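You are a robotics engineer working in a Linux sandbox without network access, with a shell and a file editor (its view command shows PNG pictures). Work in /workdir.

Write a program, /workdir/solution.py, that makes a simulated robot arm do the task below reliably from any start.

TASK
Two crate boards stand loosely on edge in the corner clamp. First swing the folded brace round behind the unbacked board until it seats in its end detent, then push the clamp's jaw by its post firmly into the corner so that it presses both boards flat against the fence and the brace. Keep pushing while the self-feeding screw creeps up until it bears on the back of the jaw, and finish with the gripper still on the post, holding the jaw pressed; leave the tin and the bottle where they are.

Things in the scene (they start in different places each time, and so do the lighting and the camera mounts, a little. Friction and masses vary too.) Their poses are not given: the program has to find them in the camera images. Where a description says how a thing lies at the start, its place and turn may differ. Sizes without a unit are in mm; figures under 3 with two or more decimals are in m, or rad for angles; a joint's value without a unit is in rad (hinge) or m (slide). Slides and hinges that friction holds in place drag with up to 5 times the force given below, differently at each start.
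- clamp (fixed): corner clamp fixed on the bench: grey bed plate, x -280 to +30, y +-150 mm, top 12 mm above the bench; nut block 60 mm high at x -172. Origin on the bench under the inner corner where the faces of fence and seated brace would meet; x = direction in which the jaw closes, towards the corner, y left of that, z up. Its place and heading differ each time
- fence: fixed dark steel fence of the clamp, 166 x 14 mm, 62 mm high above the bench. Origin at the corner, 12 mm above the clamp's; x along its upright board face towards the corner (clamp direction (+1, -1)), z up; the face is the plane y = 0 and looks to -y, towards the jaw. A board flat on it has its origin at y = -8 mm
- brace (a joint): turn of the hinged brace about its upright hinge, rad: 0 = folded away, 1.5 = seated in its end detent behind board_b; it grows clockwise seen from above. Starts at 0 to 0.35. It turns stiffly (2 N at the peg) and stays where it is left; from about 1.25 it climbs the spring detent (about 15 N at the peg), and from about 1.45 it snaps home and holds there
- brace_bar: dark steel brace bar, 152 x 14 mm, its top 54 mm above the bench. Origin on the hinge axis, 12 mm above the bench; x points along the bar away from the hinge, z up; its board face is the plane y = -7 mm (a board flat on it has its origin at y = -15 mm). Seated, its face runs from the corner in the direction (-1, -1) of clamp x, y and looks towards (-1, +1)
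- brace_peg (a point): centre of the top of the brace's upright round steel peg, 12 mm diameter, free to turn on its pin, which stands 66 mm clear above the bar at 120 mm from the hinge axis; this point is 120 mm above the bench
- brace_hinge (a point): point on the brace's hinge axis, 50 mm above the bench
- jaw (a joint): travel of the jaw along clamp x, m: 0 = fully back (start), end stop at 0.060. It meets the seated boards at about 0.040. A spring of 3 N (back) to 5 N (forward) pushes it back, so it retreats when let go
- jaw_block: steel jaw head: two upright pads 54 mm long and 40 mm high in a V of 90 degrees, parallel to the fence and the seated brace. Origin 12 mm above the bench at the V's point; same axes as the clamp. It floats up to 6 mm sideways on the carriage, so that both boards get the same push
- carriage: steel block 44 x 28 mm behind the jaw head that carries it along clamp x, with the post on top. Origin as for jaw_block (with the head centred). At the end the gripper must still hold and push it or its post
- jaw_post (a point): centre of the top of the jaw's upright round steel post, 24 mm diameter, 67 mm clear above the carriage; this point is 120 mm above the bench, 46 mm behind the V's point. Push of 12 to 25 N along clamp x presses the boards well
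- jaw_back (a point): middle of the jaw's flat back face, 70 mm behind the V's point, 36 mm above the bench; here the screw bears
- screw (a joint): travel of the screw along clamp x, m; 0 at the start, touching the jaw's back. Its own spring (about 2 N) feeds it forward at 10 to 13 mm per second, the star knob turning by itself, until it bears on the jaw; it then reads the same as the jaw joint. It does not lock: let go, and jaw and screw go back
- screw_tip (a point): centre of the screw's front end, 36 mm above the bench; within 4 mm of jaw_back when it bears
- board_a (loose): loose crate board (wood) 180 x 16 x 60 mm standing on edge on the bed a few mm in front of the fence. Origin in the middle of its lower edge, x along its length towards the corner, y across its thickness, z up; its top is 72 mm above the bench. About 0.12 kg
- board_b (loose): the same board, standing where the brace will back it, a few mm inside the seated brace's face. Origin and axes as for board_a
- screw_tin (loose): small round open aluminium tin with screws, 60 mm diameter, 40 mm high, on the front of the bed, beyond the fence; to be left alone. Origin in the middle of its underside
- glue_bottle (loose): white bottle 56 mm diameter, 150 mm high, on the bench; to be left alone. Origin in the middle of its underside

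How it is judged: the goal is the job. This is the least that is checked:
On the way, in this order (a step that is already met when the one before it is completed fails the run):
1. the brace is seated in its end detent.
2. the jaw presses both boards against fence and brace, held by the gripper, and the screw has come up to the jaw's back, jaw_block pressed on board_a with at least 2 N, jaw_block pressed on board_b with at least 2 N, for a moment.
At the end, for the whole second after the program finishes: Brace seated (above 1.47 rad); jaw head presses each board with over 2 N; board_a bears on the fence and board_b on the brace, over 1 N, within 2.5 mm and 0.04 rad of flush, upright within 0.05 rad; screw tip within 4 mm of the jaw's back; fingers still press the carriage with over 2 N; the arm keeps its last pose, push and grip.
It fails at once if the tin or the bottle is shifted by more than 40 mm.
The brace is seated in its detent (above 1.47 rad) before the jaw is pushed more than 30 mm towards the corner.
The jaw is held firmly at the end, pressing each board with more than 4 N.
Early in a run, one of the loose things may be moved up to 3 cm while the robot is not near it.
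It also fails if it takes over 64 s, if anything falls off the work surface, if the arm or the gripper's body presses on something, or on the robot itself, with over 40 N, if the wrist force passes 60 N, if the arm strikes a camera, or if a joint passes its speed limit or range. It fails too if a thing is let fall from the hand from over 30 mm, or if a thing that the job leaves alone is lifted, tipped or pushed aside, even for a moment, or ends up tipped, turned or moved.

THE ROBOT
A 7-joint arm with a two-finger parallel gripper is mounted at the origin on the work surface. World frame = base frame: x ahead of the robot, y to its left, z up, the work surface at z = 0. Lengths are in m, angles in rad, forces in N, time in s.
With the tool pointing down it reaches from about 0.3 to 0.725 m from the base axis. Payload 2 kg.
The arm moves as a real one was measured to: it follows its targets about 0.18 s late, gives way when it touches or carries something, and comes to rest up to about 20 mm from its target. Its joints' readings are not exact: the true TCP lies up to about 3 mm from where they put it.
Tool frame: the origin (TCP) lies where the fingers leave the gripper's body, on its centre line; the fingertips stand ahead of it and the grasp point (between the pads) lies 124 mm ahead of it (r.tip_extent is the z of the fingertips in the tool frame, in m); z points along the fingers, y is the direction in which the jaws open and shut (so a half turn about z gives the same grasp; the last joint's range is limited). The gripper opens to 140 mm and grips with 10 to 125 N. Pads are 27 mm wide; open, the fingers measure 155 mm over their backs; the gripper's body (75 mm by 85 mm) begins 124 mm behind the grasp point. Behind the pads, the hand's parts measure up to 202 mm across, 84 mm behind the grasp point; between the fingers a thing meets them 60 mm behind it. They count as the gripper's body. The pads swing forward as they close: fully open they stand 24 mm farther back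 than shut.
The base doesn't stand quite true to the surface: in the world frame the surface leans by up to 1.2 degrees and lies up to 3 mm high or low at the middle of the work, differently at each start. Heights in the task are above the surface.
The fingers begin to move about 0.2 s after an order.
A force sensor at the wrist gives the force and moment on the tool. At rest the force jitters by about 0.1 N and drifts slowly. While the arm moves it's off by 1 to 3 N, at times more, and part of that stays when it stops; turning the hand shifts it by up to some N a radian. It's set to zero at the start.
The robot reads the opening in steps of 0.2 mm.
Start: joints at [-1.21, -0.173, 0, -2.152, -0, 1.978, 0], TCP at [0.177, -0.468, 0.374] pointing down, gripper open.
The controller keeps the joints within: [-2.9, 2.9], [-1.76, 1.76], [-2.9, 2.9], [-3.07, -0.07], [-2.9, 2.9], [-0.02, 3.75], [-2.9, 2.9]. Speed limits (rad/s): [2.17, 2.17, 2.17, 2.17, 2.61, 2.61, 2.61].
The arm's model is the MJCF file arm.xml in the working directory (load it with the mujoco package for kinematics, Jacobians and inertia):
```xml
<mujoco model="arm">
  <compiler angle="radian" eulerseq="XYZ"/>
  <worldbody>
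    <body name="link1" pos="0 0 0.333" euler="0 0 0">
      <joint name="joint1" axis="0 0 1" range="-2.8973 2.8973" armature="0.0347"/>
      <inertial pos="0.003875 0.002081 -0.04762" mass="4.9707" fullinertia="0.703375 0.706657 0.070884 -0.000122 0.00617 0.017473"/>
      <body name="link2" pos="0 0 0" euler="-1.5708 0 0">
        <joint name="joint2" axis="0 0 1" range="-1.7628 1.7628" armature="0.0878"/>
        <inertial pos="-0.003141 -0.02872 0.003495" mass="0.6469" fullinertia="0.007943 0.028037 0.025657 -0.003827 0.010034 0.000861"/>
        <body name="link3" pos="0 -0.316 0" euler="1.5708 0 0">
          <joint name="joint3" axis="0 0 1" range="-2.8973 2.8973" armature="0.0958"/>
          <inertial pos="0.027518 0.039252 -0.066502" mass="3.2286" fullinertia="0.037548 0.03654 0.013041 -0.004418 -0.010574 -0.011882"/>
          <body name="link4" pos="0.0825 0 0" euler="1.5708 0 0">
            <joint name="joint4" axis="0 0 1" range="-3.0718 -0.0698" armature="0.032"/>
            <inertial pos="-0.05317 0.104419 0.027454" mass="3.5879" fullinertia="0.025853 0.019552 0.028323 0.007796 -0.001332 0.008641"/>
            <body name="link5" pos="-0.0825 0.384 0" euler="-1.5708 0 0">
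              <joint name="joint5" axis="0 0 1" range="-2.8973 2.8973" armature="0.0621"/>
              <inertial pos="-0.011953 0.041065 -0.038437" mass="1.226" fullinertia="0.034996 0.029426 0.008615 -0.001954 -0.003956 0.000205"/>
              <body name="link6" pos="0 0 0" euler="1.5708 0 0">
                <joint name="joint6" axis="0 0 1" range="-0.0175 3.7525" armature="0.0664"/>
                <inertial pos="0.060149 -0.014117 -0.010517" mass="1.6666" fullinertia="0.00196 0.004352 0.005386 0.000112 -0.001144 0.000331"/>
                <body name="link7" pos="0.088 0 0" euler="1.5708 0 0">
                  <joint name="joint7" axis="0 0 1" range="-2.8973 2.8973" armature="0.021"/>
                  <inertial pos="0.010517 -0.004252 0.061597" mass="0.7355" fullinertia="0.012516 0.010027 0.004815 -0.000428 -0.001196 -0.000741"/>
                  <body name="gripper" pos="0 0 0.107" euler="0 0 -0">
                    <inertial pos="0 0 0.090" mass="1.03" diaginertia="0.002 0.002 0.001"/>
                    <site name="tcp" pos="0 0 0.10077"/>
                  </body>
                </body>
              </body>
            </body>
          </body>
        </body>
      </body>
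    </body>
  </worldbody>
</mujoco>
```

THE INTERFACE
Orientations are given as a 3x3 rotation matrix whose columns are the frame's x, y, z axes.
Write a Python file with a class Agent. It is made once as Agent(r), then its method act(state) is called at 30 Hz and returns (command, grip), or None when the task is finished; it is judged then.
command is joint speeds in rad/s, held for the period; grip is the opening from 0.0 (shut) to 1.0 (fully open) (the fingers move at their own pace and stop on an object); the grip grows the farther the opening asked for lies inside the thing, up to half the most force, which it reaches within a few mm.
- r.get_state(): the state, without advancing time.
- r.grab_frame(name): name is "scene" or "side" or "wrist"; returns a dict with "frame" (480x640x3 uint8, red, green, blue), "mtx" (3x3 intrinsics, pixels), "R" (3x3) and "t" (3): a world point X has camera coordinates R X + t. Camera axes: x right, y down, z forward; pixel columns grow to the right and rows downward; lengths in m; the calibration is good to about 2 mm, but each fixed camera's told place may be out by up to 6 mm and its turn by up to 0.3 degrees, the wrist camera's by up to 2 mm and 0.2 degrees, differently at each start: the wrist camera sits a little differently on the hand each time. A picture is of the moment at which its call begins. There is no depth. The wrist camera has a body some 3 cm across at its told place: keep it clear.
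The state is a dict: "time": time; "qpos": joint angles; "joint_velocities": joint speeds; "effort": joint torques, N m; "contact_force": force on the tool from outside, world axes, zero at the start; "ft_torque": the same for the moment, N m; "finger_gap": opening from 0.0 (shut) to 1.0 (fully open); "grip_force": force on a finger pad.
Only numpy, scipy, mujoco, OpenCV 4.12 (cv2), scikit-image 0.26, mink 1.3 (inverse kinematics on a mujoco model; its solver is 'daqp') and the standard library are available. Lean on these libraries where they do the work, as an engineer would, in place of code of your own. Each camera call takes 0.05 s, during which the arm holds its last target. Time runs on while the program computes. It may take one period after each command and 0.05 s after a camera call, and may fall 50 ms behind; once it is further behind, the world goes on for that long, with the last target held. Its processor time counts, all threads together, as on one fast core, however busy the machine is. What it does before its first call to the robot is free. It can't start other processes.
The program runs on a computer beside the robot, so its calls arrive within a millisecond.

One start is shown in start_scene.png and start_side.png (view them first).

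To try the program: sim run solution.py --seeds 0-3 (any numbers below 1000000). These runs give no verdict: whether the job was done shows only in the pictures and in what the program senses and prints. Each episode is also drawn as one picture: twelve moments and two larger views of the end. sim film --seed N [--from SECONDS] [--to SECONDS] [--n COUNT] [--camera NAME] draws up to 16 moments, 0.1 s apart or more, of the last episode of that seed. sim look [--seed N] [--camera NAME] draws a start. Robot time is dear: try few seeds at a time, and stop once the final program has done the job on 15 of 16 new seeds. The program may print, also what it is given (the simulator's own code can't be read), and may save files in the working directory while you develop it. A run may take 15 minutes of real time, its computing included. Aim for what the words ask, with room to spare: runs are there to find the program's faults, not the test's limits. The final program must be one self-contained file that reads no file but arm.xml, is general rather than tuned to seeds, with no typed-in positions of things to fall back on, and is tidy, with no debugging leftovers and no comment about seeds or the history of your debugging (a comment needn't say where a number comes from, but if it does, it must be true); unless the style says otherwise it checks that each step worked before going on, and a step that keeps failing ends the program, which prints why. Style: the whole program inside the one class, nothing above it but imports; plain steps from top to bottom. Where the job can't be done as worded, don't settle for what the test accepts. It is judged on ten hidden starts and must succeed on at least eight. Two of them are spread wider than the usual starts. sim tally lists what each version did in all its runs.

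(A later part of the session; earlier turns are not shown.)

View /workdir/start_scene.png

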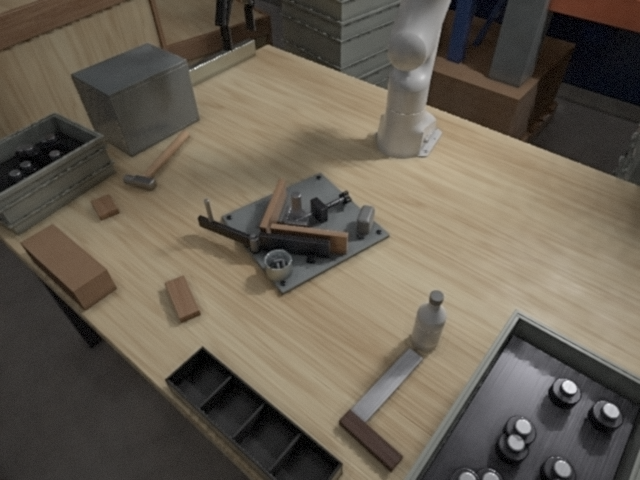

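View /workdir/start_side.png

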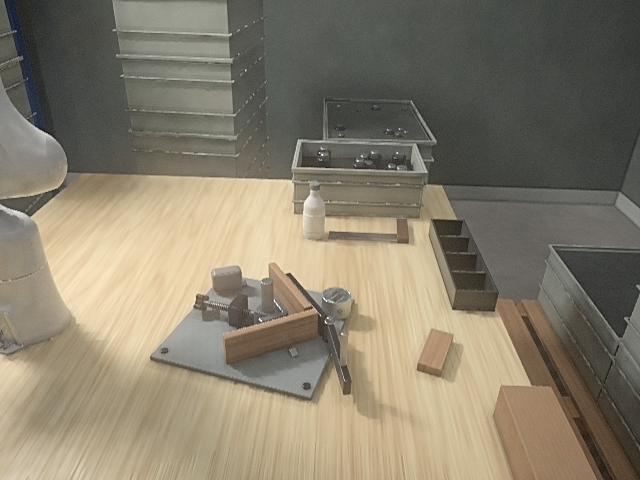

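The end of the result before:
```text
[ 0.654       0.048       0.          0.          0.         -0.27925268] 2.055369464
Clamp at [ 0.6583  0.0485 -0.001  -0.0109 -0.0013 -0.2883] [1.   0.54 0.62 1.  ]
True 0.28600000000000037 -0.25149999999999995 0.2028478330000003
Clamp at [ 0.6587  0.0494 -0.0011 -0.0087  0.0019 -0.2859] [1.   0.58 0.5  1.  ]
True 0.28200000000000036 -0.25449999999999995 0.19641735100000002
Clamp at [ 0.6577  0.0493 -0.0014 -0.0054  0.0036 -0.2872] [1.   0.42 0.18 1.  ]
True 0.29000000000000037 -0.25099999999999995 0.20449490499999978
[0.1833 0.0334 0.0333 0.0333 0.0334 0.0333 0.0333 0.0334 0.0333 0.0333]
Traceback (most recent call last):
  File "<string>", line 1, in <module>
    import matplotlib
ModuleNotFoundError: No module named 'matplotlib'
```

```bash
cd /workdir; cat > dev/run.sh <<'E'
cd /workdir; cat solution.py dev/wrap.txt > dev/logged.py; sim run dev/logged.py --seeds $1
E
cat > dev/show.py <<'E'
import pickle,sys,numpy as np
from scipy.spatial.transform import Rotation as Ro
np.set_printoptions(precision=1,suppress=True,linewidth=200,floatmode='fixed')
fr,log,c=pickle.load(open(sys.argv[1],'rb')); A=Ro.from_euler('xyz',c[3:]).as_matrix()
t0,t1,n=float(sys.argv[2]),float(sys.argv[3]),int(sys.argv[4])
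def F(v): return ' '.join(f'{x:6.1f}' for x in v)
for l in log[::n]:
    if t0<=l['t']<=t1:
        p=(l['tip']-c[:3])@A; a=1.5-np.arctan2(p[1]-.004,p[0]-.014)-.75*np.pi
        print(f"{l['t']:5.2f} p{F(p*1e3)} a{a:6.3f} e{F((l['goal']-l['tip'])@A*1e3)} f{F(l['f']@A)} tr{F(l['trim'][:3]@A*1e3)} tilt{F(np.degrees((l['z']@A)[:2]))} g{l['gap']*140:5.1f} {l['gf']:3.0f} {l['ph']}")
E
bash dev/run.sh 0
```

```text
seed 0: ran (35.68 s, 0.71 s of it while the program computed)
  peaks (forces smoothed over 0.04 s; joint_speed as a share of its limit): {'wrist_N': 26.66, 'joint_speed': 0.54}
  printed:
    Clamp at [ 0.6583  0.0485 -0.0015 -0.0158  0.0059 -0.2851] [1.   0.58 0.74 0.98]
    Brace seen at 1.470 rad
    Screw fed 40.0 of 39.7 mm
    Screw fed 40.0 of 39.7 mm
    Done: holding the jaw with 20 N
    data/r_658_48.pkl
seed 0 drawn, picture: /workdir/pics/film_2_0.png
1 run
```

View /workdir/pics/film_2_0.png

```bash
cd /workdir; python dev/show.py data/r_658_48.pkl 0 64 6; cat > dev/frames.py <<'E'
import pickle,sys,numpy as np,cv2
fr,log,c=pickle.load(open(sys.argv[1],'rb'))
im=[f['frame'][:,:,::-1] for f in fr if f['name']=='wrist'][:6]
im+= [im[0]*0]*(6-len(im))
cv2.imwrite('m.png',np.vstack([np.hstack(im[:3]),np.hstack(im[3:])]))
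E
python dev/frames.py data/r_658_48.pkl
```

View /workdir/m.png

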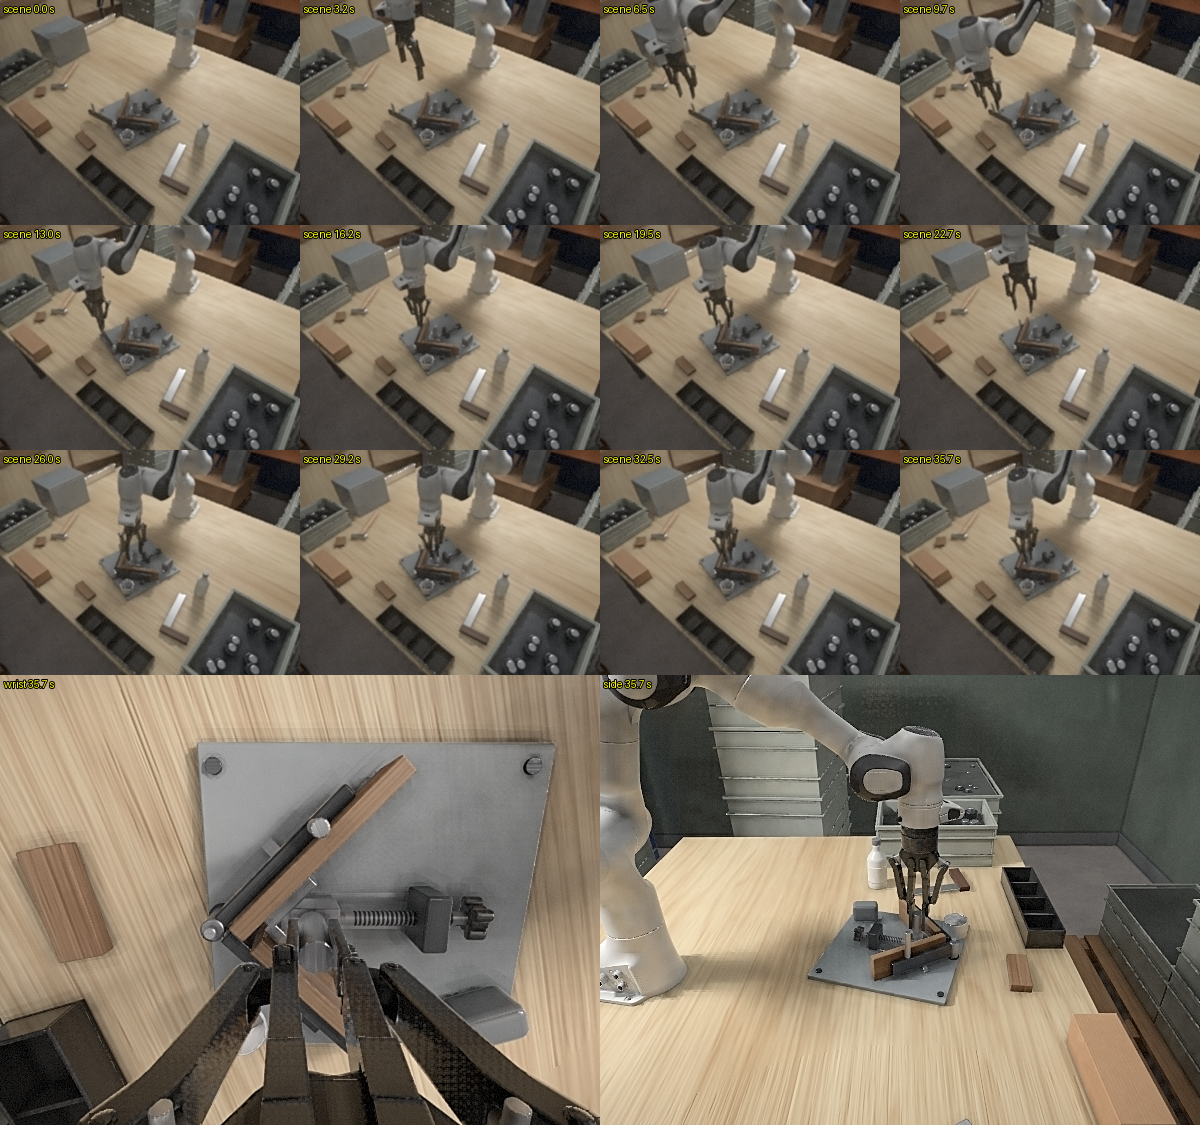

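```text
 0.00 p-319.2 -633.5  219.1 a 1.196 e   0.2    0.4    0.0 f   0.0    0.0    0.0 tr   0.0    0.0    0.0 tilt   0.2    1.1 g140.0   0 locate_clamp/survey_pose/move
 0.89 p-319.1 -633.2  218.9 a 1.196 e   9.2   19.7    2.0 f  -0.1   -0.3    0.0 tr   0.0    0.0    0.0 tilt   0.2    1.1 g140.0   0 locate_clamp/survey_pose/move
 1.09 p-310.0 -621.4  216.8 a 1.193 e  20.7   52.3    8.1 f  -0.8   -1.0   -0.2 tr   0.2    1.7    0.9 tilt   0.0    1.3 g140.0   0 locate_clamp/survey_pose/move
 1.29 p-284.8 -581.7  219.0 a 1.186 e  24.8   75.3   11.5 f  -0.8   -1.5   -0.5 tr  -0.7    6.2    3.2 tilt  -0.1    1.1 g140.0   0 locate_clamp/survey_pose/move
 1.49 p-251.3 -513.7  228.5 a 1.188 e  26.2   82.5    8.8 f  -0.3   -0.7   -0.6 tr  -3.7   10.4    4.7 tilt   0.2    0.6 g140.0   0 locate_clamp/survey_pose/move
 1.69 p-218.7 -429.6  239.2 a 1.207 e  31.4   79.7    5.4 f  -0.5    0.1    0.4 tr  -6.9   11.1    4.5 tilt   0.6    0.3 g140.0   0 locate_clamp/survey_pose/move
 1.89 p-189.3 -344.0  245.1 a 1.243 e  39.9   75.4    6.9 f   0.0   -0.1    0.2 tr  -7.8    9.4    3.8 tilt   1.0    0.2 g140.0   0 locate_clamp/survey_pose/move
 2.09 p-163.2 -263.7  252.0 a 1.299 e  48.7   70.3    6.8 f  -1.4    0.3   -0.4 tr  -3.9    7.1    4.0 tilt   1.6    0.3 g140.0   0 locate_clamp/survey_pose/move
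 2.29 p-128.2 -191.0  261.2 a 1.345 e  43.0   60.4    3.2 f  -1.7    0.1    0.4 tr   1.9    5.7    3.3 tilt   2.0    1.0 g140.0   0 locate_clamp/survey_pose/move
 2.49 p -93.8 -127.3  265.1 a 1.402 e  29.2   41.0    3.2 f  -1.6   -0.4   -0.3 tr   6.2    4.7    2.6 tilt   1.1    1.9 g140.0   0 locate_clamp/survey_pose/move
 2.69 p -67.3  -79.1  265.1 a 1.489 e  11.8   12.5    5.1 f  -1.1   -0.1   -0.0 tr   8.3    2.5    3.3 tilt  -0.0    2.4 g140.0   0 locate_clamp/survey_pose/move
 2.89 p -52.1  -58.3  264.9 a 1.529 e  -3.2   -7.9    5.3 f  -0.9    0.2   -0.2 tr   8.0   -0.8    5.2 tilt  -0.5    1.9 g140.0   0 locate_clamp/survey_pose/settle/wait
 3.09 p -47.6  -60.5  267.3 a 1.476 e  -7.7   -5.7    2.9 f  -1.4   -0.7   -0.0 tr   5.4   -3.8    6.8 tilt  -0.5    1.4 g140.0   0 locate_clamp/survey_pose/settle
 3.29 p -46.0  -64.1  268.7 a 1.437 e  -9.3   -2.1    1.5 f  -1.4   -1.1   -0.0 tr   1.9   -5.1    7.6 tilt  -0.3    1.2 g140.0   0 locate_clamp/survey_pose/settle
 3.49 p -45.9  -64.2  270.5 a 1.435 e  -9.4   -2.0   -0.3 f  -1.7   -0.9   -0.2 tr  -1.9   -5.9    7.8 tilt  -0.1    1.0 g140.0   0 locate_clamp/survey_pose/settle
 3.69 p -47.3  -63.9  273.1 a 1.449 e  -8.0   -2.3   -3.0 f  -1.5   -0.9   -0.2 tr  -5.4   -6.8    7.0 tilt   0.1    1.0 g140.0   0 locate_clamp/survey_pose/settle
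 3.89 p -51.8  -65.2  273.1 a 1.475 e  -3.4   -1.0   -2.9 f  -1.4   -0.9   -0.1 tr  -7.6   -7.5    5.7 tilt  -0.0    0.8 g140.0   0 locate_clamp/survey_pose/settle
 4.09 p -56.3  -66.8  272.1 a 1.496 e   1.0    0.6   -1.9 f  -1.6   -0.8    0.0 tr  -7.9   -7.5    4.8 tilt  -0.2    0.7 g140.0   0 locate_clamp/survey_pose/settle
 4.29 p -59.0  -67.9  271.2 a 1.508 e   4.2    1.5   -1.4 f  -1.4   -1.0   -0.1 tr  -6.8   -7.0    4.3 tilt  -0.4    0.6 g140.0   0 seat_brace/grasp/move
 4.65 p -58.8  -68.2  270.3 a 1.504 e  21.0   -3.8  -15.6 f  -1.6   -0.8   -0.1 tr  -5.1   -6.2    4.1 tilt  -0.3    0.6 g140.0   0 seat_brace/grasp/move
 4.85 p -48.4  -71.7  262.7 a 1.404 e  43.3  -11.1  -37.0 f  -2.3   -1.0    0.6 tr  -2.2   -5.9    2.2 tilt   0.6    0.7 g 92.7   0 seat_brace/grasp/move
 5.05 p -22.2  -83.1  232.0 a 1.108 e  53.0  -11.5  -38.1 f  -2.2   -1.2    0.4 tr   3.8   -6.1   -1.0 tilt   0.9    0.7 g 52.1   0 seat_brace/grasp/move
 5.25 p  16.6  -98.1  193.1 a 0.689 e  40.7   -5.2  -22.7 f  -1.8   -3.0   -0.6 tr  10.2   -5.2   -1.9 tilt   0.5    0.6 g 52.1   0 seat_brace/grasp/move
 5.45 p  52.0 -107.6  163.1 a 0.386 e  11.4    2.3    1.9 f  -1.4   -2.5   -0.9 tr  14.0   -3.5    0.0 tilt   0.2    0.6 g 52.1   0 seat_brace/grasp/settle/wait
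 5.65 p  72.2 -107.4  153.6 a 0.233 e  -8.8    2.1   11.4 f  -1.3   -2.6   -0.7 tr  12.9   -2.2    4.1 tilt   0.7    0.7 g 52.1   0 seat_brace/grasp/settle/wait
 5.85 p  77.2 -106.4  160.4 a 0.195 e -13.7    1.1    4.6 f  -1.6   -2.7   -0.0 tr   7.9   -1.7    7.2 tilt   1.2    0.8 g 52.1   0 seat_brace/grasp/settle
 6.05 p  76.0 -105.8  163.7 a 0.200 e -12.6    0.4    1.3 f  -1.6   -2.5    0.0 tr   2.5   -1.4    8.1 tilt   1.0    0.8 g 52.1   0 seat_brace/grasp/settle
 6.25 p  73.8 -105.4  165.1 a 0.214 e -10.4    0.1   -0.1 f  -1.8   -2.6   -0.1 tr  -2.0   -1.3    8.3 tilt   0.8    0.7 g 52.1   0 seat_brace/grasp/settle
 6.45 p  72.5 -105.6  166.6 a 0.224 e  -9.0    0.2   -1.6 f  -1.7   -2.5   -0.1 tr  -5.8   -1.2    7.9 tilt   0.6    0.7 g 52.1   0 seat_brace/grasp/settle
 6.65 p  69.7 -106.1  166.7 a 0.246 e  -6.3    0.8   -1.7 f  -1.7   -2.5   -0.1 tr  -8.9   -1.0    7.2 tilt   0.5    0.7 g 52.1   0 seat_brace/grasp/settle
 6.85 p  65.7 -106.9  166.0 a 0.278 e  -2.2    1.5   -1.0 f  -1.7   -2.5   -0.1 tr -10.4   -0.6    6.7 tilt   0.2    0.6 g 52.1   0 seat_brace/grasp/settle
 7.05 p  62.5 -107.4  165.8 a 0.304 e   0.9    2.1   -0.8 f  -1.8   -2.5   -0.0 tr -10.6    0.2    6.3 tilt  -0.0    0.6 g 52.1   0 seat_brace/grasp/settle
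 7.25 p  60.7 -107.7  165.7 a 0.318 e   2.7    2.4   -1.7 f   0.0   -0.0   -0.1 tr  -9.7    1.1    6.0 tilt  -0.2    0.5 g 52.1   0 seat_brace/grasp/move
 7.45 p  59.6 -107.4  164.6 a 0.326 e   3.9    2.1  -13.7 f   0.2   -0.1    0.2 tr  -8.4    2.0    5.8 tilt  -0.3    0.6 g 52.1   0 seat_brace/grasp/move
 7.65 p  59.5 -106.7  155.4 a 0.325 e   3.9    1.4  -26.4 f   0.2   -0.1    0.4 tr  -6.8    2.7    4.7 tilt  -0.0    0.7 g 52.1   0 seat_brace/grasp/move
 7.85 p  58.5 -106.3  135.5 a 0.331 e   5.0    1.0  -29.7 f  -0.0    0.1    0.3 tr  -5.0    3.1    2.3 tilt   0.2    0.8 g 52.1   0 seat_brace/grasp/move
 8.05 p  58.8 -105.7  109.0 a 0.327 e   4.6    0.4  -20.1 f  -0.3   -0.2   -0.3 tr  -3.0    3.4    0.3 tilt   0.2    0.9 g 52.1   0 seat_brace/grasp/move
 8.25 p  60.0 -105.1   87.2 a 0.316 e   3.5   -0.2   -2.2 f  -0.2   -0.2   -0.6 tr  -1.4    3.4    0.2 tilt   0.1    0.9 g 52.1   0 seat_brace/grasp/settle/wait
 8.45 p  60.8 -104.8   80.5 a 0.308 e   2.6   -0.5    4.5 f  -0.0   -0.2   -0.5 tr  -0.3    3.2    1.7 tilt   0.1    0.9 g 52.1   0 seat_brace/grasp/settle/wait
 8.65 p  61.5 -104.7   80.7 a 0.303 e   1.9   -0.7    4.3 f   0.0   -0.2   -0.1 tr   0.6    2.9    3.4 tilt   0.2    0.9 g 52.1   0 seat_brace/grasp/settle
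 8.85 p  61.7 -104.6   80.8 a 0.301 e   1.8   -0.7    4.2 f   0.0   -0.1   -0.1 tr   1.3    2.6    5.1 tilt   0.3    0.9 g 52.1   0 seat_brace/grasp/settle
 9.05 p  62.2 -104.6   81.4 a 0.297 e   1.2   -0.8    3.6 f  -0.1   -0.3   -0.1 tr   1.9    2.3    6.7 tilt   0.3    0.9 g 52.1   0 seat_brace/grasp/settle
 9.25 p  63.5 -104.4   83.0 a 0.286 e  -0.1   -1.0    2.0 f   0.0   -0.2   -0.1 tr   2.1    2.0    7.7 tilt   0.5    0.9 g 52.1   0 seat_brace/grasp/settle
 9.45 p  64.5 -104.1   84.1 a 0.278 e  -1.0   -1.2    0.9 f   0.1   -0.1   -0.1 tr   1.8    1.5    8.2 tilt   0.6    1.0 g 52.1   0 seat_brace/grasp/settle
 9.65 p  64.9 -104.1   84.6 a 0.275 e  -1.5   -1.2    0.4 f   0.1   -0.2   -0.2 tr   1.3    1.0    8.5 tilt   0.7    1.0 g 52.1   0 seat_brace/grasp/settle
 9.85 p  65.1 -104.2   84.7 a 0.274 e  -1.6   -1.1    0.3 f   0.0   -0.2   -0.2 tr   0.7    0.6    8.6 tilt   0.7    1.0 g 52.1   0 seat_brace/grasp/settle
10.05 p  65.2 -104.6   84.7 a 0.274 e  -1.7   -0.8    0.3 f  -0.0   -0.0   -0.0 tr   0.2    0.3    8.7 tilt   0.7    1.0 g 52.1   0 seat_brace/grasp/wait
10.25 p  65.4 -104.8   84.9 a 0.273 e  -1.9   -0.6    0.1 f   0.0    0.0   -0.0 tr   0.3    0.3    8.6 tilt   0.7    1.0 g 46.0   0 seat_brace/grasp/wait
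10.45 p  63.9 -103.4   85.4 a 0.279 e  -0.5   -1.9   -0.4 f  -0.8    1.3   -0.7 tr   0.0    0.5    8.6 tilt   0.5    1.2 g  9.1  65 seat_brace/grasp/wait
10.65 p  64.1 -103.3   85.5 a 0.278 e  -0.6   -2.1   -0.5 f   0.4    0.6   -1.0 tr   0.1    0.8    8.0 tilt   0.5    1.2 g  9.1  64 seat_brace/grasp/wait
10.85 p  64.1 -103.3   85.5 a 0.278 e  -0.7   -2.1   -0.5 f   0.3    0.5   -1.1 tr   0.3    1.1    7.5 tilt   0.5    1.2 g  9.1  64 seat_brace/grasp/wait
11.05 p  64.1 -103.3   85.5 a 0.278 e  -0.6   -2.1   -0.5 f   0.4    0.6   -1.1 tr   0.4    1.3    7.1 tilt   0.5    1.2 g  9.1  64 seat_brace/grasp/wait
11.25 p  64.1 -103.3   85.5 a 0.278 e  -0.4   -0.2    0.0 f   0.4    0.6   -1.2 tr   0.4    1.4    6.6 tilt   0.5    1.2 g  9.1  64 seat_brace/swing
11.45 p  64.0 -103.1   85.5 a 0.278 e  -4.4   -2.1   -0.0 f   0.7   -0.7   -1.5 tr   0.0    1.2    6.1 tilt   0.5    1.2 g  9.1  64 seat_brace/swing
11.65 p  64.0 -103.1   85.5 a 0.278 e -12.9   -5.1    0.0 f   0.8   -0.6   -1.4 tr  -0.8    0.4    5.5 tilt   0.5    1.2 g  9.1  64 seat_brace/swing
11.85 p  63.6 -103.3   85.4 a 0.281 e -22.7   -7.7    0.1 f   3.5    0.4   -0.5 tr  -4.1   -1.5    5.3 tilt   0.5    1.2 g  9.1  64 seat_brace/swing
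12.05 p  63.1 -103.4   85.4 a 0.286 e -22.6   -7.7    0.1 f   7.9    1.8   -1.9 tr -11.0   -5.2    4.7 tilt   1.3    1.4 g  9.1  64 seat_brace/swing
12.25 p  57.5 -105.8   85.3 a 0.337 e -23.0   -6.5    0.2 f   8.8    2.0   -1.6 tr -18.4   -8.9    4.0 tilt   1.3    1.3 g  9.1  64 seat_brace/swing
12.45 p  47.6 -109.1   85.1 a 0.426 e -23.2   -4.4    0.4 f   8.8    2.2   -1.6 tr -24.0  -11.0    3.3 tilt   1.2    1.2 g  9.1  64 seat_brace/swing
12.65 p  34.5 -112.1   84.9 a 0.540 e -20.9   -1.8    0.6 f   9.2    2.1   -1.5 tr -28.6  -11.9    2.7 tilt   1.0    1.2 g  9.1  64 seat_brace/swing
12.85 p  20.1 -113.8   84.8 a 0.663 e -17.3    0.4    0.7 f   8.9    2.5   -1.6 tr -31.8  -11.6    2.1 tilt   0.8    1.2 g  9.1  64 seat_brace/swing
13.05 p   6.5 -113.6   84.8 a 0.779 e -14.3    1.8    0.7 f   9.4    1.8   -1.5 tr -33.7  -10.6    1.4 tilt   0.6    1.1 g  9.1  64 seat_brace/swing
13.25 p  -6.0 -112.1   84.7 a 0.885 e -12.4    2.8    0.8 f   9.4    1.5   -1.4 tr -34.5   -9.4    0.8 tilt   0.5    1.1 g  9.1  64 seat_brace/swing
13.45 p -17.3 -109.5   84.7 a 0.984 e -11.3    3.7    0.8 f   9.5    1.1   -1.1 tr -34.8   -8.0    0.3 tilt   0.4    1.1 g  9.1  64 seat_brace/swing
13.65 p -27.7 -106.1   84.8 a 1.077 e -10.7    4.5    0.7 f   9.4    0.3   -1.1 tr -34.7   -6.5   -0.1 tilt   0.4    1.0 g  9.1  64 seat_brace/swing
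13.85 p -37.6 -102.0   84.8 a 1.167 e  -7.2    3.7    0.7 f   9.4   -0.5   -0.6 tr -34.4   -5.0   -0.4 tilt   0.3    0.9 g  9.1  64 seat_brace/swing
14.05 p -45.1  -98.0   84.9 a 1.240 e  -2.8    1.7    0.6 f   8.9   -0.7   -0.4 tr -33.8   -3.6   -0.6 tilt   0.3    0.8 g  9.1  64 seat_brace/swing
14.25 p -49.2  -95.5   85.0 a 1.280 e  -1.8    1.1    0.5 f   9.0   -0.9   -0.4 tr -32.6   -2.5   -0.8 tilt   0.2    0.8 g  9.1  64 seat_brace/swing
14.45 p -49.4  -95.3   85.0 a 1.283 e  -4.5    2.9    0.5 f  10.0   -2.1   -0.3 tr -31.9   -1.2   -0.9 tilt   0.4    0.7 g  9.1  64 seat_brace/swing
14.65 p -49.8  -95.0   85.1 a 1.287 e  -7.1    4.7    0.4 f  10.8   -3.4   -0.4 tr -32.4    0.7   -1.1 tilt   0.5    0.6 g  9.1  64 seat_brace/swing
14.85 p -50.2  -94.6   85.1 a 1.292 e  -9.5    6.5    0.4 f  12.0   -4.8   -0.5 tr -34.1    3.0   -1.3 tilt   0.7    0.5 g  9.1  64 seat_brace/swing
15.05 p -50.7  -94.1   85.1 a 1.298 e -11.8    8.3    0.4 f  13.6   -6.4   -0.8 tr -36.9    5.9   -1.5 tilt   0.9    0.5 g  9.1  64 seat_brace/swing
15.25 p -51.2  -93.7   85.1 a 1.303 e -14.0   10.2    0.4 f  15.3   -8.0   -1.0 tr -40.7    9.3   -1.9 tilt   1.2    0.4 g  9.1  64 seat_brace/swing
15.45 p -53.5  -92.2   85.1 a 1.326 e -14.5   11.1    0.4 f  16.6   -9.5   -0.9 tr -45.2   13.1   -2.3 tilt   1.2    0.4 g  9.1  64 seat_brace/swing
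15.65 p -58.4  -88.6   85.3 a 1.379 e -12.1   10.1    0.2 f  17.1  -10.5   -0.8 tr -49.0   16.8   -2.6 tilt   1.1    0.3 g  9.1  64 seat_brace/swing
15.85 p -63.6  -84.6   85.3 a 1.434 e  -9.4    8.7    0.2 f  17.1  -10.8   -0.7 tr -51.6   20.3   -2.9 tilt   0.9    0.3 g  9.1  64 seat_brace/swing
16.05 p -70.8  -77.9   85.5 a 1.517 e  -4.7    4.7    0.0 f  11.9   -8.0    3.3 tr -52.8   23.1   -2.7 tilt   0.6    0.4 g  9.1  65 seat_brace/swing
16.25 p -72.2  -76.6   85.5 a 1.534 e  -5.6    6.1   -0.0 f  17.1  -11.2   -1.5 tr -52.5   25.0   -2.9 tilt   0.9    0.2 g  9.1  65 seat_brace/swing
16.45 p -72.2  -76.4   85.5 a 1.535 e  -7.8    8.7    0.0 f  17.3  -12.9   -0.5 tr -53.2   28.1   -3.1 tilt   0.9    0.2 g  9.1  65 seat_brace/swing
16.65 p -72.3  -76.2   85.5 a 1.537 e  -9.9   11.3    0.0 f  18.0  -15.1   -0.3 tr -55.0   31.8   -3.2 tilt   0.9    0.2 g  9.1  65 seat_brace/swing
16.85 p -72.4  -75.9   85.5 a 1.539 e -10.8   12.5    0.0 f  19.0  -17.8    0.1 tr -52.7   30.5   -3.2 tilt   0.9    0.2 g  9.1  65 seat_brace/release
17.05 p -72.3  -76.3   85.5 a 1.536 e -10.9   12.9    0.0 f  18.8  -15.7   -0.0 tr -45.0   23.7   -3.2 tilt   0.9    0.1 g  9.1  65 seat_brace/release
17.25 p -72.3  -76.5   85.5 a 1.535 e -10.9   13.2    0.0 f  18.0  -12.7   -0.3 tr -37.7   18.1   -3.3 tilt   0.8    0.4 g  9.1  65 seat_brace/release
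17.45 p -72.0  -76.7   85.5 a 1.532 e -11.2   13.3   -0.0 f  16.5  -10.2   -1.4 tr -30.7   13.6   -3.7 tilt   0.7    0.8 g  9.1  65 seat_brace/release
17.65 p -71.8  -76.8   85.5 a 1.530 e -11.4   13.4   -0.0 f  13.0   -8.4    0.1 tr -25.1    9.9   -3.8 tilt   0.5    1.1 g  9.1  65 seat_brace/release
17.85 p -71.7  -76.9   85.6 a 1.529 e -11.5   13.6   -0.1 f  10.6   -6.9    0.9 tr -20.5    6.9   -3.5 tilt  -0.0    1.1 g  9.1  65 seat_brace/release
18.05 p -71.6  -77.1   85.6 a 1.527 e -11.6   13.7   -0.1 f   8.6   -5.8    1.3 tr -16.7    4.4   -3.1 tilt  -0.4    1.1 g  9.1  65 seat_brace/release
18.25 p -71.6  -77.2   85.6 a 1.526 e -11.7   13.8   -0.1 f   7.4   -5.1    1.3 tr -13.6    2.3   -2.6 tilt  -0.5    1.1 g  9.1  65 seat_brace/release
18.45 p -71.5  -77.3   85.6 a 1.525 e -11.8   13.9   -0.1 f   6.6   -4.4    1.1 tr -10.8    0.4   -2.1 tilt  -0.5    1.1 g  9.1  65 seat_brace/release
18.65 p -71.4  -77.3   85.7 a 1.524 e -11.8   14.0   -0.2 f   6.1   -3.8    0.9 tr  -8.3   -1.2   -1.7 tilt  -0.5    1.1 g  9.1  65 seat_brace/release
18.85 p -71.3  -77.4   85.7 a 1.524 e -11.9   14.0   -0.2 f   5.7   -3.2    0.6 tr  -6.0   -2.5   -1.4 tilt  -0.5    1.1 g  9.1  65 seat_brace/release/wait
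19.05 p -74.3  -76.2   84.6 a 1.548 e  -8.9   12.8    0.9 f   3.1   -2.0    0.3 tr  -4.0   -3.7   -1.2 tilt  -1.0    1.2 g 23.2   0 seat_brace/release/wait
19.25 p -82.8  -69.0   81.7 a 1.639 e  -0.5    5.7    3.8 f  -0.3    0.2    0.1 tr  -4.0   -3.8   -1.2 tilt  -2.2    1.4 g 56.0   0 seat_brace/release/wait
19.45 p -83.3  -68.1   81.5 a 1.648 e   0.2    0.0    4.8 f   0.1    0.0    0.1 tr  -4.1    1.0    2.6 tilt  -2.2    1.4 g 56.0   0 seat_brace/release/move
19.65 p -83.3  -67.5   82.6 a 1.651 e   0.2   -0.6   31.9 f   0.1    0.1   -0.5 tr  -3.9    0.9    3.2 tilt  -2.1    1.5 g 56.0   0 seat_brace/release/move
19.85 p -78.4  -64.8  102.9 a 1.645 e  -4.7   -3.3   45.6 f   0.3   -0.2   -1.1 tr  -5.1    0.1    6.8 tilt  -0.6    1.9 g 56.0   0 seat_brace/release/move
20.05 p -83.0  -64.1  141.5 a 1.673 e  -0.1   -4.0   23.5 f   0.1   -0.3   -0.4 tr  -6.0   -1.4   10.8 tilt   0.2    2.2 g 56.0   0 seat_brace/release/move
20.25 p -86.3  -65.2  170.8 a 1.682 e   6.9   -2.0    5.8 f  -0.2   -0.2    1.4 tr  -5.2   -2.8   10.7 tilt   0.8    2.1 g 56.0   0 seat_brace/survey_pose/move
20.45 p -85.8  -66.9  181.0 a 1.668 e  15.0    1.8   23.0 f  -0.2    0.3   -0.5 tr  -3.2   -3.5    8.0 tilt   0.7    1.6 g 95.0   0 seat_brace/survey_pose/move
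20.65 p -79.7  -66.4  204.5 a 1.641 e  19.0    3.8   31.7 f   0.0    0.3   -0.5 tr   0.1   -3.1    7.4 tilt   0.6    1.2 g139.7   0 seat_brace/survey_pose/move
20.85 p -67.9  -63.5  237.8 a 1.596 e  15.3    2.9   23.9 f  -0.4    0.5    0.1 tr   3.3   -2.7    7.0 tilt   0.6    1.0 g140.0   0 seat_brace/survey_pose/move
21.05 p -56.2  -60.5  264.5 a 1.542 e   6.2    0.5    5.5 f   0.1    1.0    0.8 tr   5.4   -2.5    6.0 tilt   0.6    1.0 g140.0   0 seat_brace/survey_pose/settle/wait
21.25 p -48.5  -58.3  273.3 a 1.502 e  -1.5   -1.7   -3.3 f   0.8    1.7    1.0 tr   5.7   -3.0    4.8 tilt   0.5    1.0 g140.0   0 seat_brace/survey_pose/settle/wait
21.45 p -46.2  -57.7  269.8 a 1.488 e  -3.8   -2.3    0.2 f   0.5    1.8    0.2 tr   4.4   -3.9    4.2 tilt   0.2    0.9 g140.0   0 seat_brace/survey_pose/settle
21.76 p -46.2  -58.1  268.5 a 1.484 e  -5.6   -0.1   -1.6 f   0.4    1.8    0.1 tr   2.9   -4.6    4.8 tilt   0.1    0.8 g140.0   0 grasp_post/grasp/move
21.96 p -46.3  -57.7  268.4 a 1.489 e -10.1    4.4  -10.0 f   0.5    1.6   -0.0 tr   1.1   -5.1    4.9 tilt   0.1    0.7 g100.9   0 grasp_post/grasp/move
22.16 p -52.0  -54.1  262.4 a 1.563 e -11.3    7.9  -16.4 f   0.4    1.2    0.6 tr  -1.1   -5.0    3.5 tilt  -0.5    0.5 g 64.0   0 grasp_post/grasp/move
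22.36 p -58.1  -46.6  246.9 a 1.673 e -13.5    8.9  -15.9 f   0.2    1.4    0.4 tr  -2.9   -4.7    2.5 tilt  -0.7    0.4 g 64.0   0 grasp_post/grasp/move
22.56 p -66.8  -37.3  229.3 a 1.813 e -13.7    8.8  -14.5 f  -0.0    0.9    0.1 tr  -5.0   -4.8    2.8 tilt  -0.5    0.5 g 64.0   0 grasp_post/grasp/move
22.76 p -78.4  -28.0  213.6 a 1.952 e -10.9    8.7  -14.7 f  -0.2    0.1    0.7 tr  -6.3   -5.0    3.4 tilt  -0.1    0.6 g 64.0   0 grasp_post/grasp/move
22.96 p -89.8  -19.5  198.5 a 2.063 e  -7.4    8.3  -13.9 f   0.0    0.3    0.1 tr  -6.5   -5.0    3.7 tilt   0.1    0.7 g 64.0   0 grasp_post/grasp/move
23.16 p -99.2  -11.8  183.9 a 2.147 e  -4.2    7.1  -10.6 f  -0.1   -0.6    0.3 tr  -5.9   -4.8    3.8 tilt   0.2    0.8 g 64.0   0 grasp_post/grasp/move
23.36 p-106.0   -5.6  172.0 a 2.206 e  -1.2    4.8   -5.5 f   0.6   -0.7    0.1 tr  -5.0   -4.5    4.3 tilt   0.2    0.8 g 64.0   0 grasp_post/grasp/move
23.56 p-110.0   -1.7  165.1 a 2.240 e   2.0    1.7   -0.1 f   0.9   -0.8   -0.2 tr  -3.9   -4.2    4.8 tilt   0.3    0.8 g 64.0   0 grasp_post/grasp/settle/wait
23.76 p-110.7   -0.4  163.9 a 2.250 e   2.7    0.4    1.1 f   0.8   -1.2    0.1 tr  -2.8   -3.9    5.3 tilt   0.3    0.8 g 64.0   0 grasp_post/grasp/settle/wait
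23.96 p-110.3   -0.3  164.1 a 2.251 e   2.3    0.3   -5.0 f   0.1   -0.1   -0.2 tr  -1.8   -3.8    5.7 tilt   0.4    0.8 g 64.0   0 grasp_post/grasp/move
24.16 p-109.8    0.0  162.3 a 2.253 e   1.8   -0.0  -21.7 f   0.1    0.1    0.3 tr  -1.0   -3.8    5.4 tilt   0.6    0.9 g 64.0   0 grasp_post/grasp/move
24.36 p-111.0   -0.3  149.0 a 2.251 e   3.0    0.3  -32.0 f  -0.1   -0.0    0.7 tr  -0.0   -3.7    2.7 tilt   0.8    1.0 g 64.0   0 grasp_post/grasp/move
24.56 p-111.1   -0.6  123.0 a 2.249 e   3.1    0.6  -26.9 f  -0.3   -0.4    0.4 tr   1.3   -3.5   -0.3 tilt   0.7    1.0 g 64.0   0 grasp_post/grasp/move
24.76 p-110.0   -1.0   95.9 a 2.245 e   2.0    1.0  -10.6 f  -0.5    0.1   -0.6 tr   2.2   -3.2   -1.3 tilt   0.4    0.9 g 64.0   0 grasp_post/grasp/move
24.96 p-108.9   -1.1   81.1 a 2.244 e   0.9    1.1    3.9 f   0.0    0.2   -1.0 tr   2.8   -2.7   -0.2 tilt   0.2    0.8 g 64.0   0 grasp_post/grasp/settle/wait
25.16 p-108.4   -1.1   79.9 a 2.243 e   0.4    1.1    5.1 f  -0.0   -0.1   -0.1 tr   3.0   -2.3    1.8 tilt   0.2    0.8 g 64.0   0 grasp_post/grasp/settle
25.36 p-108.1   -1.0   80.0 a 2.244 e   0.1    1.0    5.0 f  -0.1    0.0   -0.1 tr   3.1   -1.9    3.8 tilt   0.2    0.8 g 64.0   0 grasp_post/grasp/settle
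25.56 p-108.0   -1.0   80.2 a 2.245 e  -0.0    1.0    4.8 f  -0.1    0.1   -0.2 tr   3.1   -1.5    5.8 tilt   0.2    0.8 g 64.0   0 grasp_post/grasp/settle
25.76 p-107.4   -0.7   81.7 a 2.246 e  -0.6    0.7    3.3 f  -0.2    0.0   -0.0 tr   2.9   -1.1    7.4 tilt   0.4    0.9 g 64.0   0 grasp_post/grasp/settle
25.96 p-106.7   -0.4   83.5 a 2.249 e  -1.3    0.4    1.5 f  -0.1    0.0   -0.1 tr   2.5   -0.9    8.3 tilt   0.6    0.9 g 64.0   0 grasp_post/grasp/settle
26.16 p-106.3   -0.3   84.5 a 2.250 e  -1.7    0.3    0.5 f  -0.1   -0.1   -0.1 tr   1.9   -0.8    8.6 tilt   0.6    1.0 g 64.0   0 grasp_post/grasp/settle
26.36 p-106.2   -0.2   84.6 a 2.250 e  -1.8    0.2    0.4 f  -0.1   -0.0   -0.2 tr   1.2   -0.7    8.8 tilt   0.7    1.0 g 64.0   0 grasp_post/grasp/settle
26.56 p-106.2   -0.3   84.6 a 2.250 e  -1.8    0.3    0.4 f  -0.1    0.0   -0.2 tr   0.5   -0.6    8.9 tilt   0.7    1.0 g 64.0   0 grasp_post/grasp/settle
26.76 p-106.3   -0.0   84.6 a 2.252 e  -1.7    0.0    0.4 f  -0.0    0.0   -0.0 tr   0.3   -0.5    9.0 tilt   0.7    1.0 g 64.0   0 grasp_post/grasp/wait
26.96 p-106.3    0.0   84.6 a 2.252 e  -1.7   -0.0    0.4 f  -0.0   -0.0   -0.1 tr   0.3   -0.6    8.9 tilt   0.7    1.0 g 33.4   0 grasp_post/grasp/wait
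27.16 p-108.7   -0.1   84.9 a 2.252 e   0.7    0.1    0.1 f  -0.9   -0.6   -0.6 tr   0.1   -0.7    8.4 tilt   0.3    0.9 g 21.5  63 grasp_post/grasp/wait
27.36 p-108.7   -0.1   85.0 a 2.252 e   0.7    0.1    0.0 f  -1.1   -0.3    0.0 tr  -0.4   -0.8    8.5 tilt   0.3    0.9 g 21.5  63 grasp_post/grasp/wait
27.56 p-108.7   -0.1   84.9 a 2.252 e   0.7    0.1    0.1 f  -1.1   -0.4   -0.0 tr  -0.8   -1.0    8.5 tilt   0.3    0.9 g 21.5  63 grasp_post/grasp/wait
27.76 p-108.7   -0.1   85.0 a 2.252 e   0.7    0.1    0.0 f  -1.1   -0.3   -0.0 tr  -1.2   -1.1    8.5 tilt   0.3    0.9 g 21.5  63 grasp_post/grasp/wait
28.01 p-108.7   -0.1   85.0 a 2.252 e   0.7    0.1    0.0 f  -1.1   -0.4   -0.0 tr  -1.3   -1.3    8.4 tilt   0.3    0.9 g 21.5  63 press_jaw
28.21 p-108.7   -0.1   85.0 a 2.252 e   0.7    0.1    0.0 f  -1.1   -0.4   -0.0 tr  -0.3   -1.4    8.4 tilt   0.3    0.9 g 21.5  63 press_jaw
28.41 p-108.7   -0.1   85.0 a 2.252 e   0.7    0.1    0.0 f  -1.1   -0.4    0.0 tr   2.0   -1.6    8.4 tilt   0.3    0.9 g 21.5  63 press_jaw
28.61 p-108.6   -0.1   85.0 a 2.252 e   0.6    0.1    0.0 f  -1.2   -0.0    0.0 tr   5.5   -1.6    8.5 tilt   0.3    0.9 g 21.5  63 press_jaw
28.81 p-108.6   -0.1   85.0 a 2.252 e   0.6    0.1    0.0 f  -1.5    0.6   -0.7 tr  10.0   -1.5    8.4 tilt   0.3    0.9 g 21.5  63 press_jaw
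29.01 p-108.1   -0.1   85.1 a 2.252 e   0.1    0.1   -0.1 f  -2.1    0.9   -1.6 tr  15.6   -1.2    7.7 tilt   0.3    0.9 g 21.5  63 press_jaw
29.21 p-106.0   -0.2   85.1 a 2.251 e  -2.0    0.2   -0.1 f  -3.5    0.2   -1.0 tr  21.9   -1.0    7.2 tilt   0.2    0.8 g 21.5  63 press_jaw
29.41 p-101.4   -0.2   85.1 a 2.249 e  -6.6    0.2   -0.1 f  -4.2   -0.4   -0.4 tr  28.7   -1.0    6.9 tilt   0.2    0.8 g 21.5  63 press_jaw
29.61 p -95.5   -0.2   85.1 a 2.247 e -12.5    0.2   -0.1 f  -4.5   -0.2   -0.6 tr  35.4   -1.2    6.7 tilt   0.2    0.7 g 21.5  63 press_jaw
29.81 p -89.4   -0.3   85.1 a 2.244 e -18.6    0.3   -0.1 f  -4.5   -0.3   -0.2 tr  42.0   -1.3    6.6 tilt   0.2    0.7 g 21.5  63 press_jaw
30.01 p -83.2   -0.4   85.1 a 2.241 e -24.8    0.4   -0.1 f  -4.5   -0.1   -0.2 tr  48.6   -1.4    6.5 tilt   0.2    0.8 g 21.5  63 press_jaw
30.21 p -77.1   -0.4   85.1 a 2.237 e -30.9    0.4   -0.1 f  -4.8   -0.3    0.3 tr  55.1   -1.5    6.5 tilt   0.2    0.8 g 21.5  63 press_jaw
30.41 p -71.5   -0.5   85.2 a 2.233 e -36.5    0.5   -0.2 f  -5.2    0.0    0.1 tr  61.5   -1.5    6.6 tilt   0.2    0.7 g 21.5  63 press_jaw
30.61 p -69.5   -0.6   85.3 a 2.230 e -38.5    0.6   -0.3 f  -9.1   -0.0    1.3 tr  66.9   -1.5    7.0 tilt  -0.2    0.6 g 21.5  64 press_jaw
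30.81 p -69.4   -0.7   85.3 a 2.229 e -38.6    0.7   -0.3 f -11.9   -0.3    1.2 tr  71.1   -1.6    7.4 tilt  -0.4    0.5 g 21.5  64 press_jaw
31.01 p -69.4   -0.7   85.4 a 2.229 e -38.6    0.7   -0.4 f -13.6   -0.4    1.4 tr  74.3   -1.7    8.0 tilt  -0.5    0.5 g 21.5  64 press_jaw
31.21 p -69.3   -0.7   85.4 a 2.229 e -38.7    0.7   -0.4 f -14.5   -0.0    1.3 tr  77.0   -1.8    8.5 tilt  -0.6    0.6 g 21.5  64 press_jaw
31.41 p -69.3   -0.7   85.4 a 2.229 e -38.7    0.7   -0.4 f -15.1    0.2    1.1 tr  79.5   -1.8    9.0 tilt  -0.6    0.6 g 21.5  64 press_jaw
31.61 p -69.2   -0.7   85.4 a 2.229 e -38.8    0.7   -0.4 f -15.5    0.4    1.0 tr  81.7   -1.7    9.4 tilt  -0.6    0.7 g 21.5  64 press_jaw
31.81 p -69.2   -0.7   85.4 a 2.229 e -38.8    0.7   -0.4 f -15.8    0.5    0.8 tr  83.9   -1.5    9.7 tilt  -0.6    0.7 g 21.5  64 press_jaw
32.01 p -69.2   -0.7   85.4 a 2.229 e -38.8    0.7   -0.4 f -15.9    0.6    0.5 tr  85.9   -1.3   10.0 tilt  -0.6    0.7 g 21.5  64 press_jaw
32.21 p -69.2   -0.7   85.4 a 2.229 e -38.8    0.7   -0.4 f -16.4    0.6    0.6 tr  87.9   -1.0   10.1 tilt  -0.6    0.7 g 21.5  64 press_jaw
32.41 p -69.1   -0.7   85.5 a 2.229 e -38.9    0.7   -0.5 f -17.4    0.3    1.0 tr  89.5   -0.8   10.5 tilt  -0.6    0.7 g 21.5  64 press_jaw
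32.61 p -69.0   -0.7   85.5 a 2.229 e -39.0    0.7   -0.5 f -18.3    0.1    1.3 tr  90.8   -0.8   10.9 tilt  -0.5    0.7 g 21.5  64 press_jaw
32.81 p -69.0   -0.6   85.5 a 2.229 e -39.0    0.6   -0.5 f -19.2   -0.2    1.6 tr  91.6   -0.8   11.6 tilt  -0.5    0.7 g 21.5  64 await_screw/wait
33.01 p -68.9   -0.6   85.5 a 2.229 e -39.1    0.6   -0.5 f -20.1   -0.6    1.9 tr  92.2   -1.0   12.3 tilt  -0.5    0.7 g 21.5  64 await_screw/wait
33.21 p -68.8   -0.6   85.5 a 2.230 e -39.2    0.6   -0.5 f -20.9   -0.8    2.3 tr  92.3   -1.3   13.1 tilt  -0.5    0.7 g 21.5  64 await_screw/wait
33.41 p -68.8   -0.6   85.5 a 2.230 e -39.2    0.6   -0.5 f -21.8   -1.2    3.7 tr  92.2   -1.7   14.4 tilt  -0.5    0.7 g 21.5  64 await_screw/wait
33.66 p -68.7   -0.6   85.5 a 2.230 e -39.3    0.6   -0.5 f -21.3   -0.8    3.5 tr  91.9   -2.1   15.9 tilt  -0.3    0.8 g 21.5  64 await_screw/wait
33.86 p -68.6   -0.6   85.5 a 2.230 e -39.4    0.6   -0.5 f -20.5   -0.4    2.9 tr  92.0   -2.3   17.1 tilt  -0.2    0.8 g 21.5  64 await_screw/wait
34.06 p -68.5   -0.5   85.5 a 2.231 e -39.5    0.5   -0.5 f -20.0   -0.0    2.4 tr  92.3   -2.3   18.2 tilt  -0.0    0.9 g 21.5  64 await_screw/wait
34.26 p -68.5   -0.5   85.5 a 2.231 e -39.5    0.5   -0.5 f -19.8    0.1    2.1 tr  92.8   -2.3   19.1 tilt   0.0    0.9 g 21.5  64 await_screw/wait
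```

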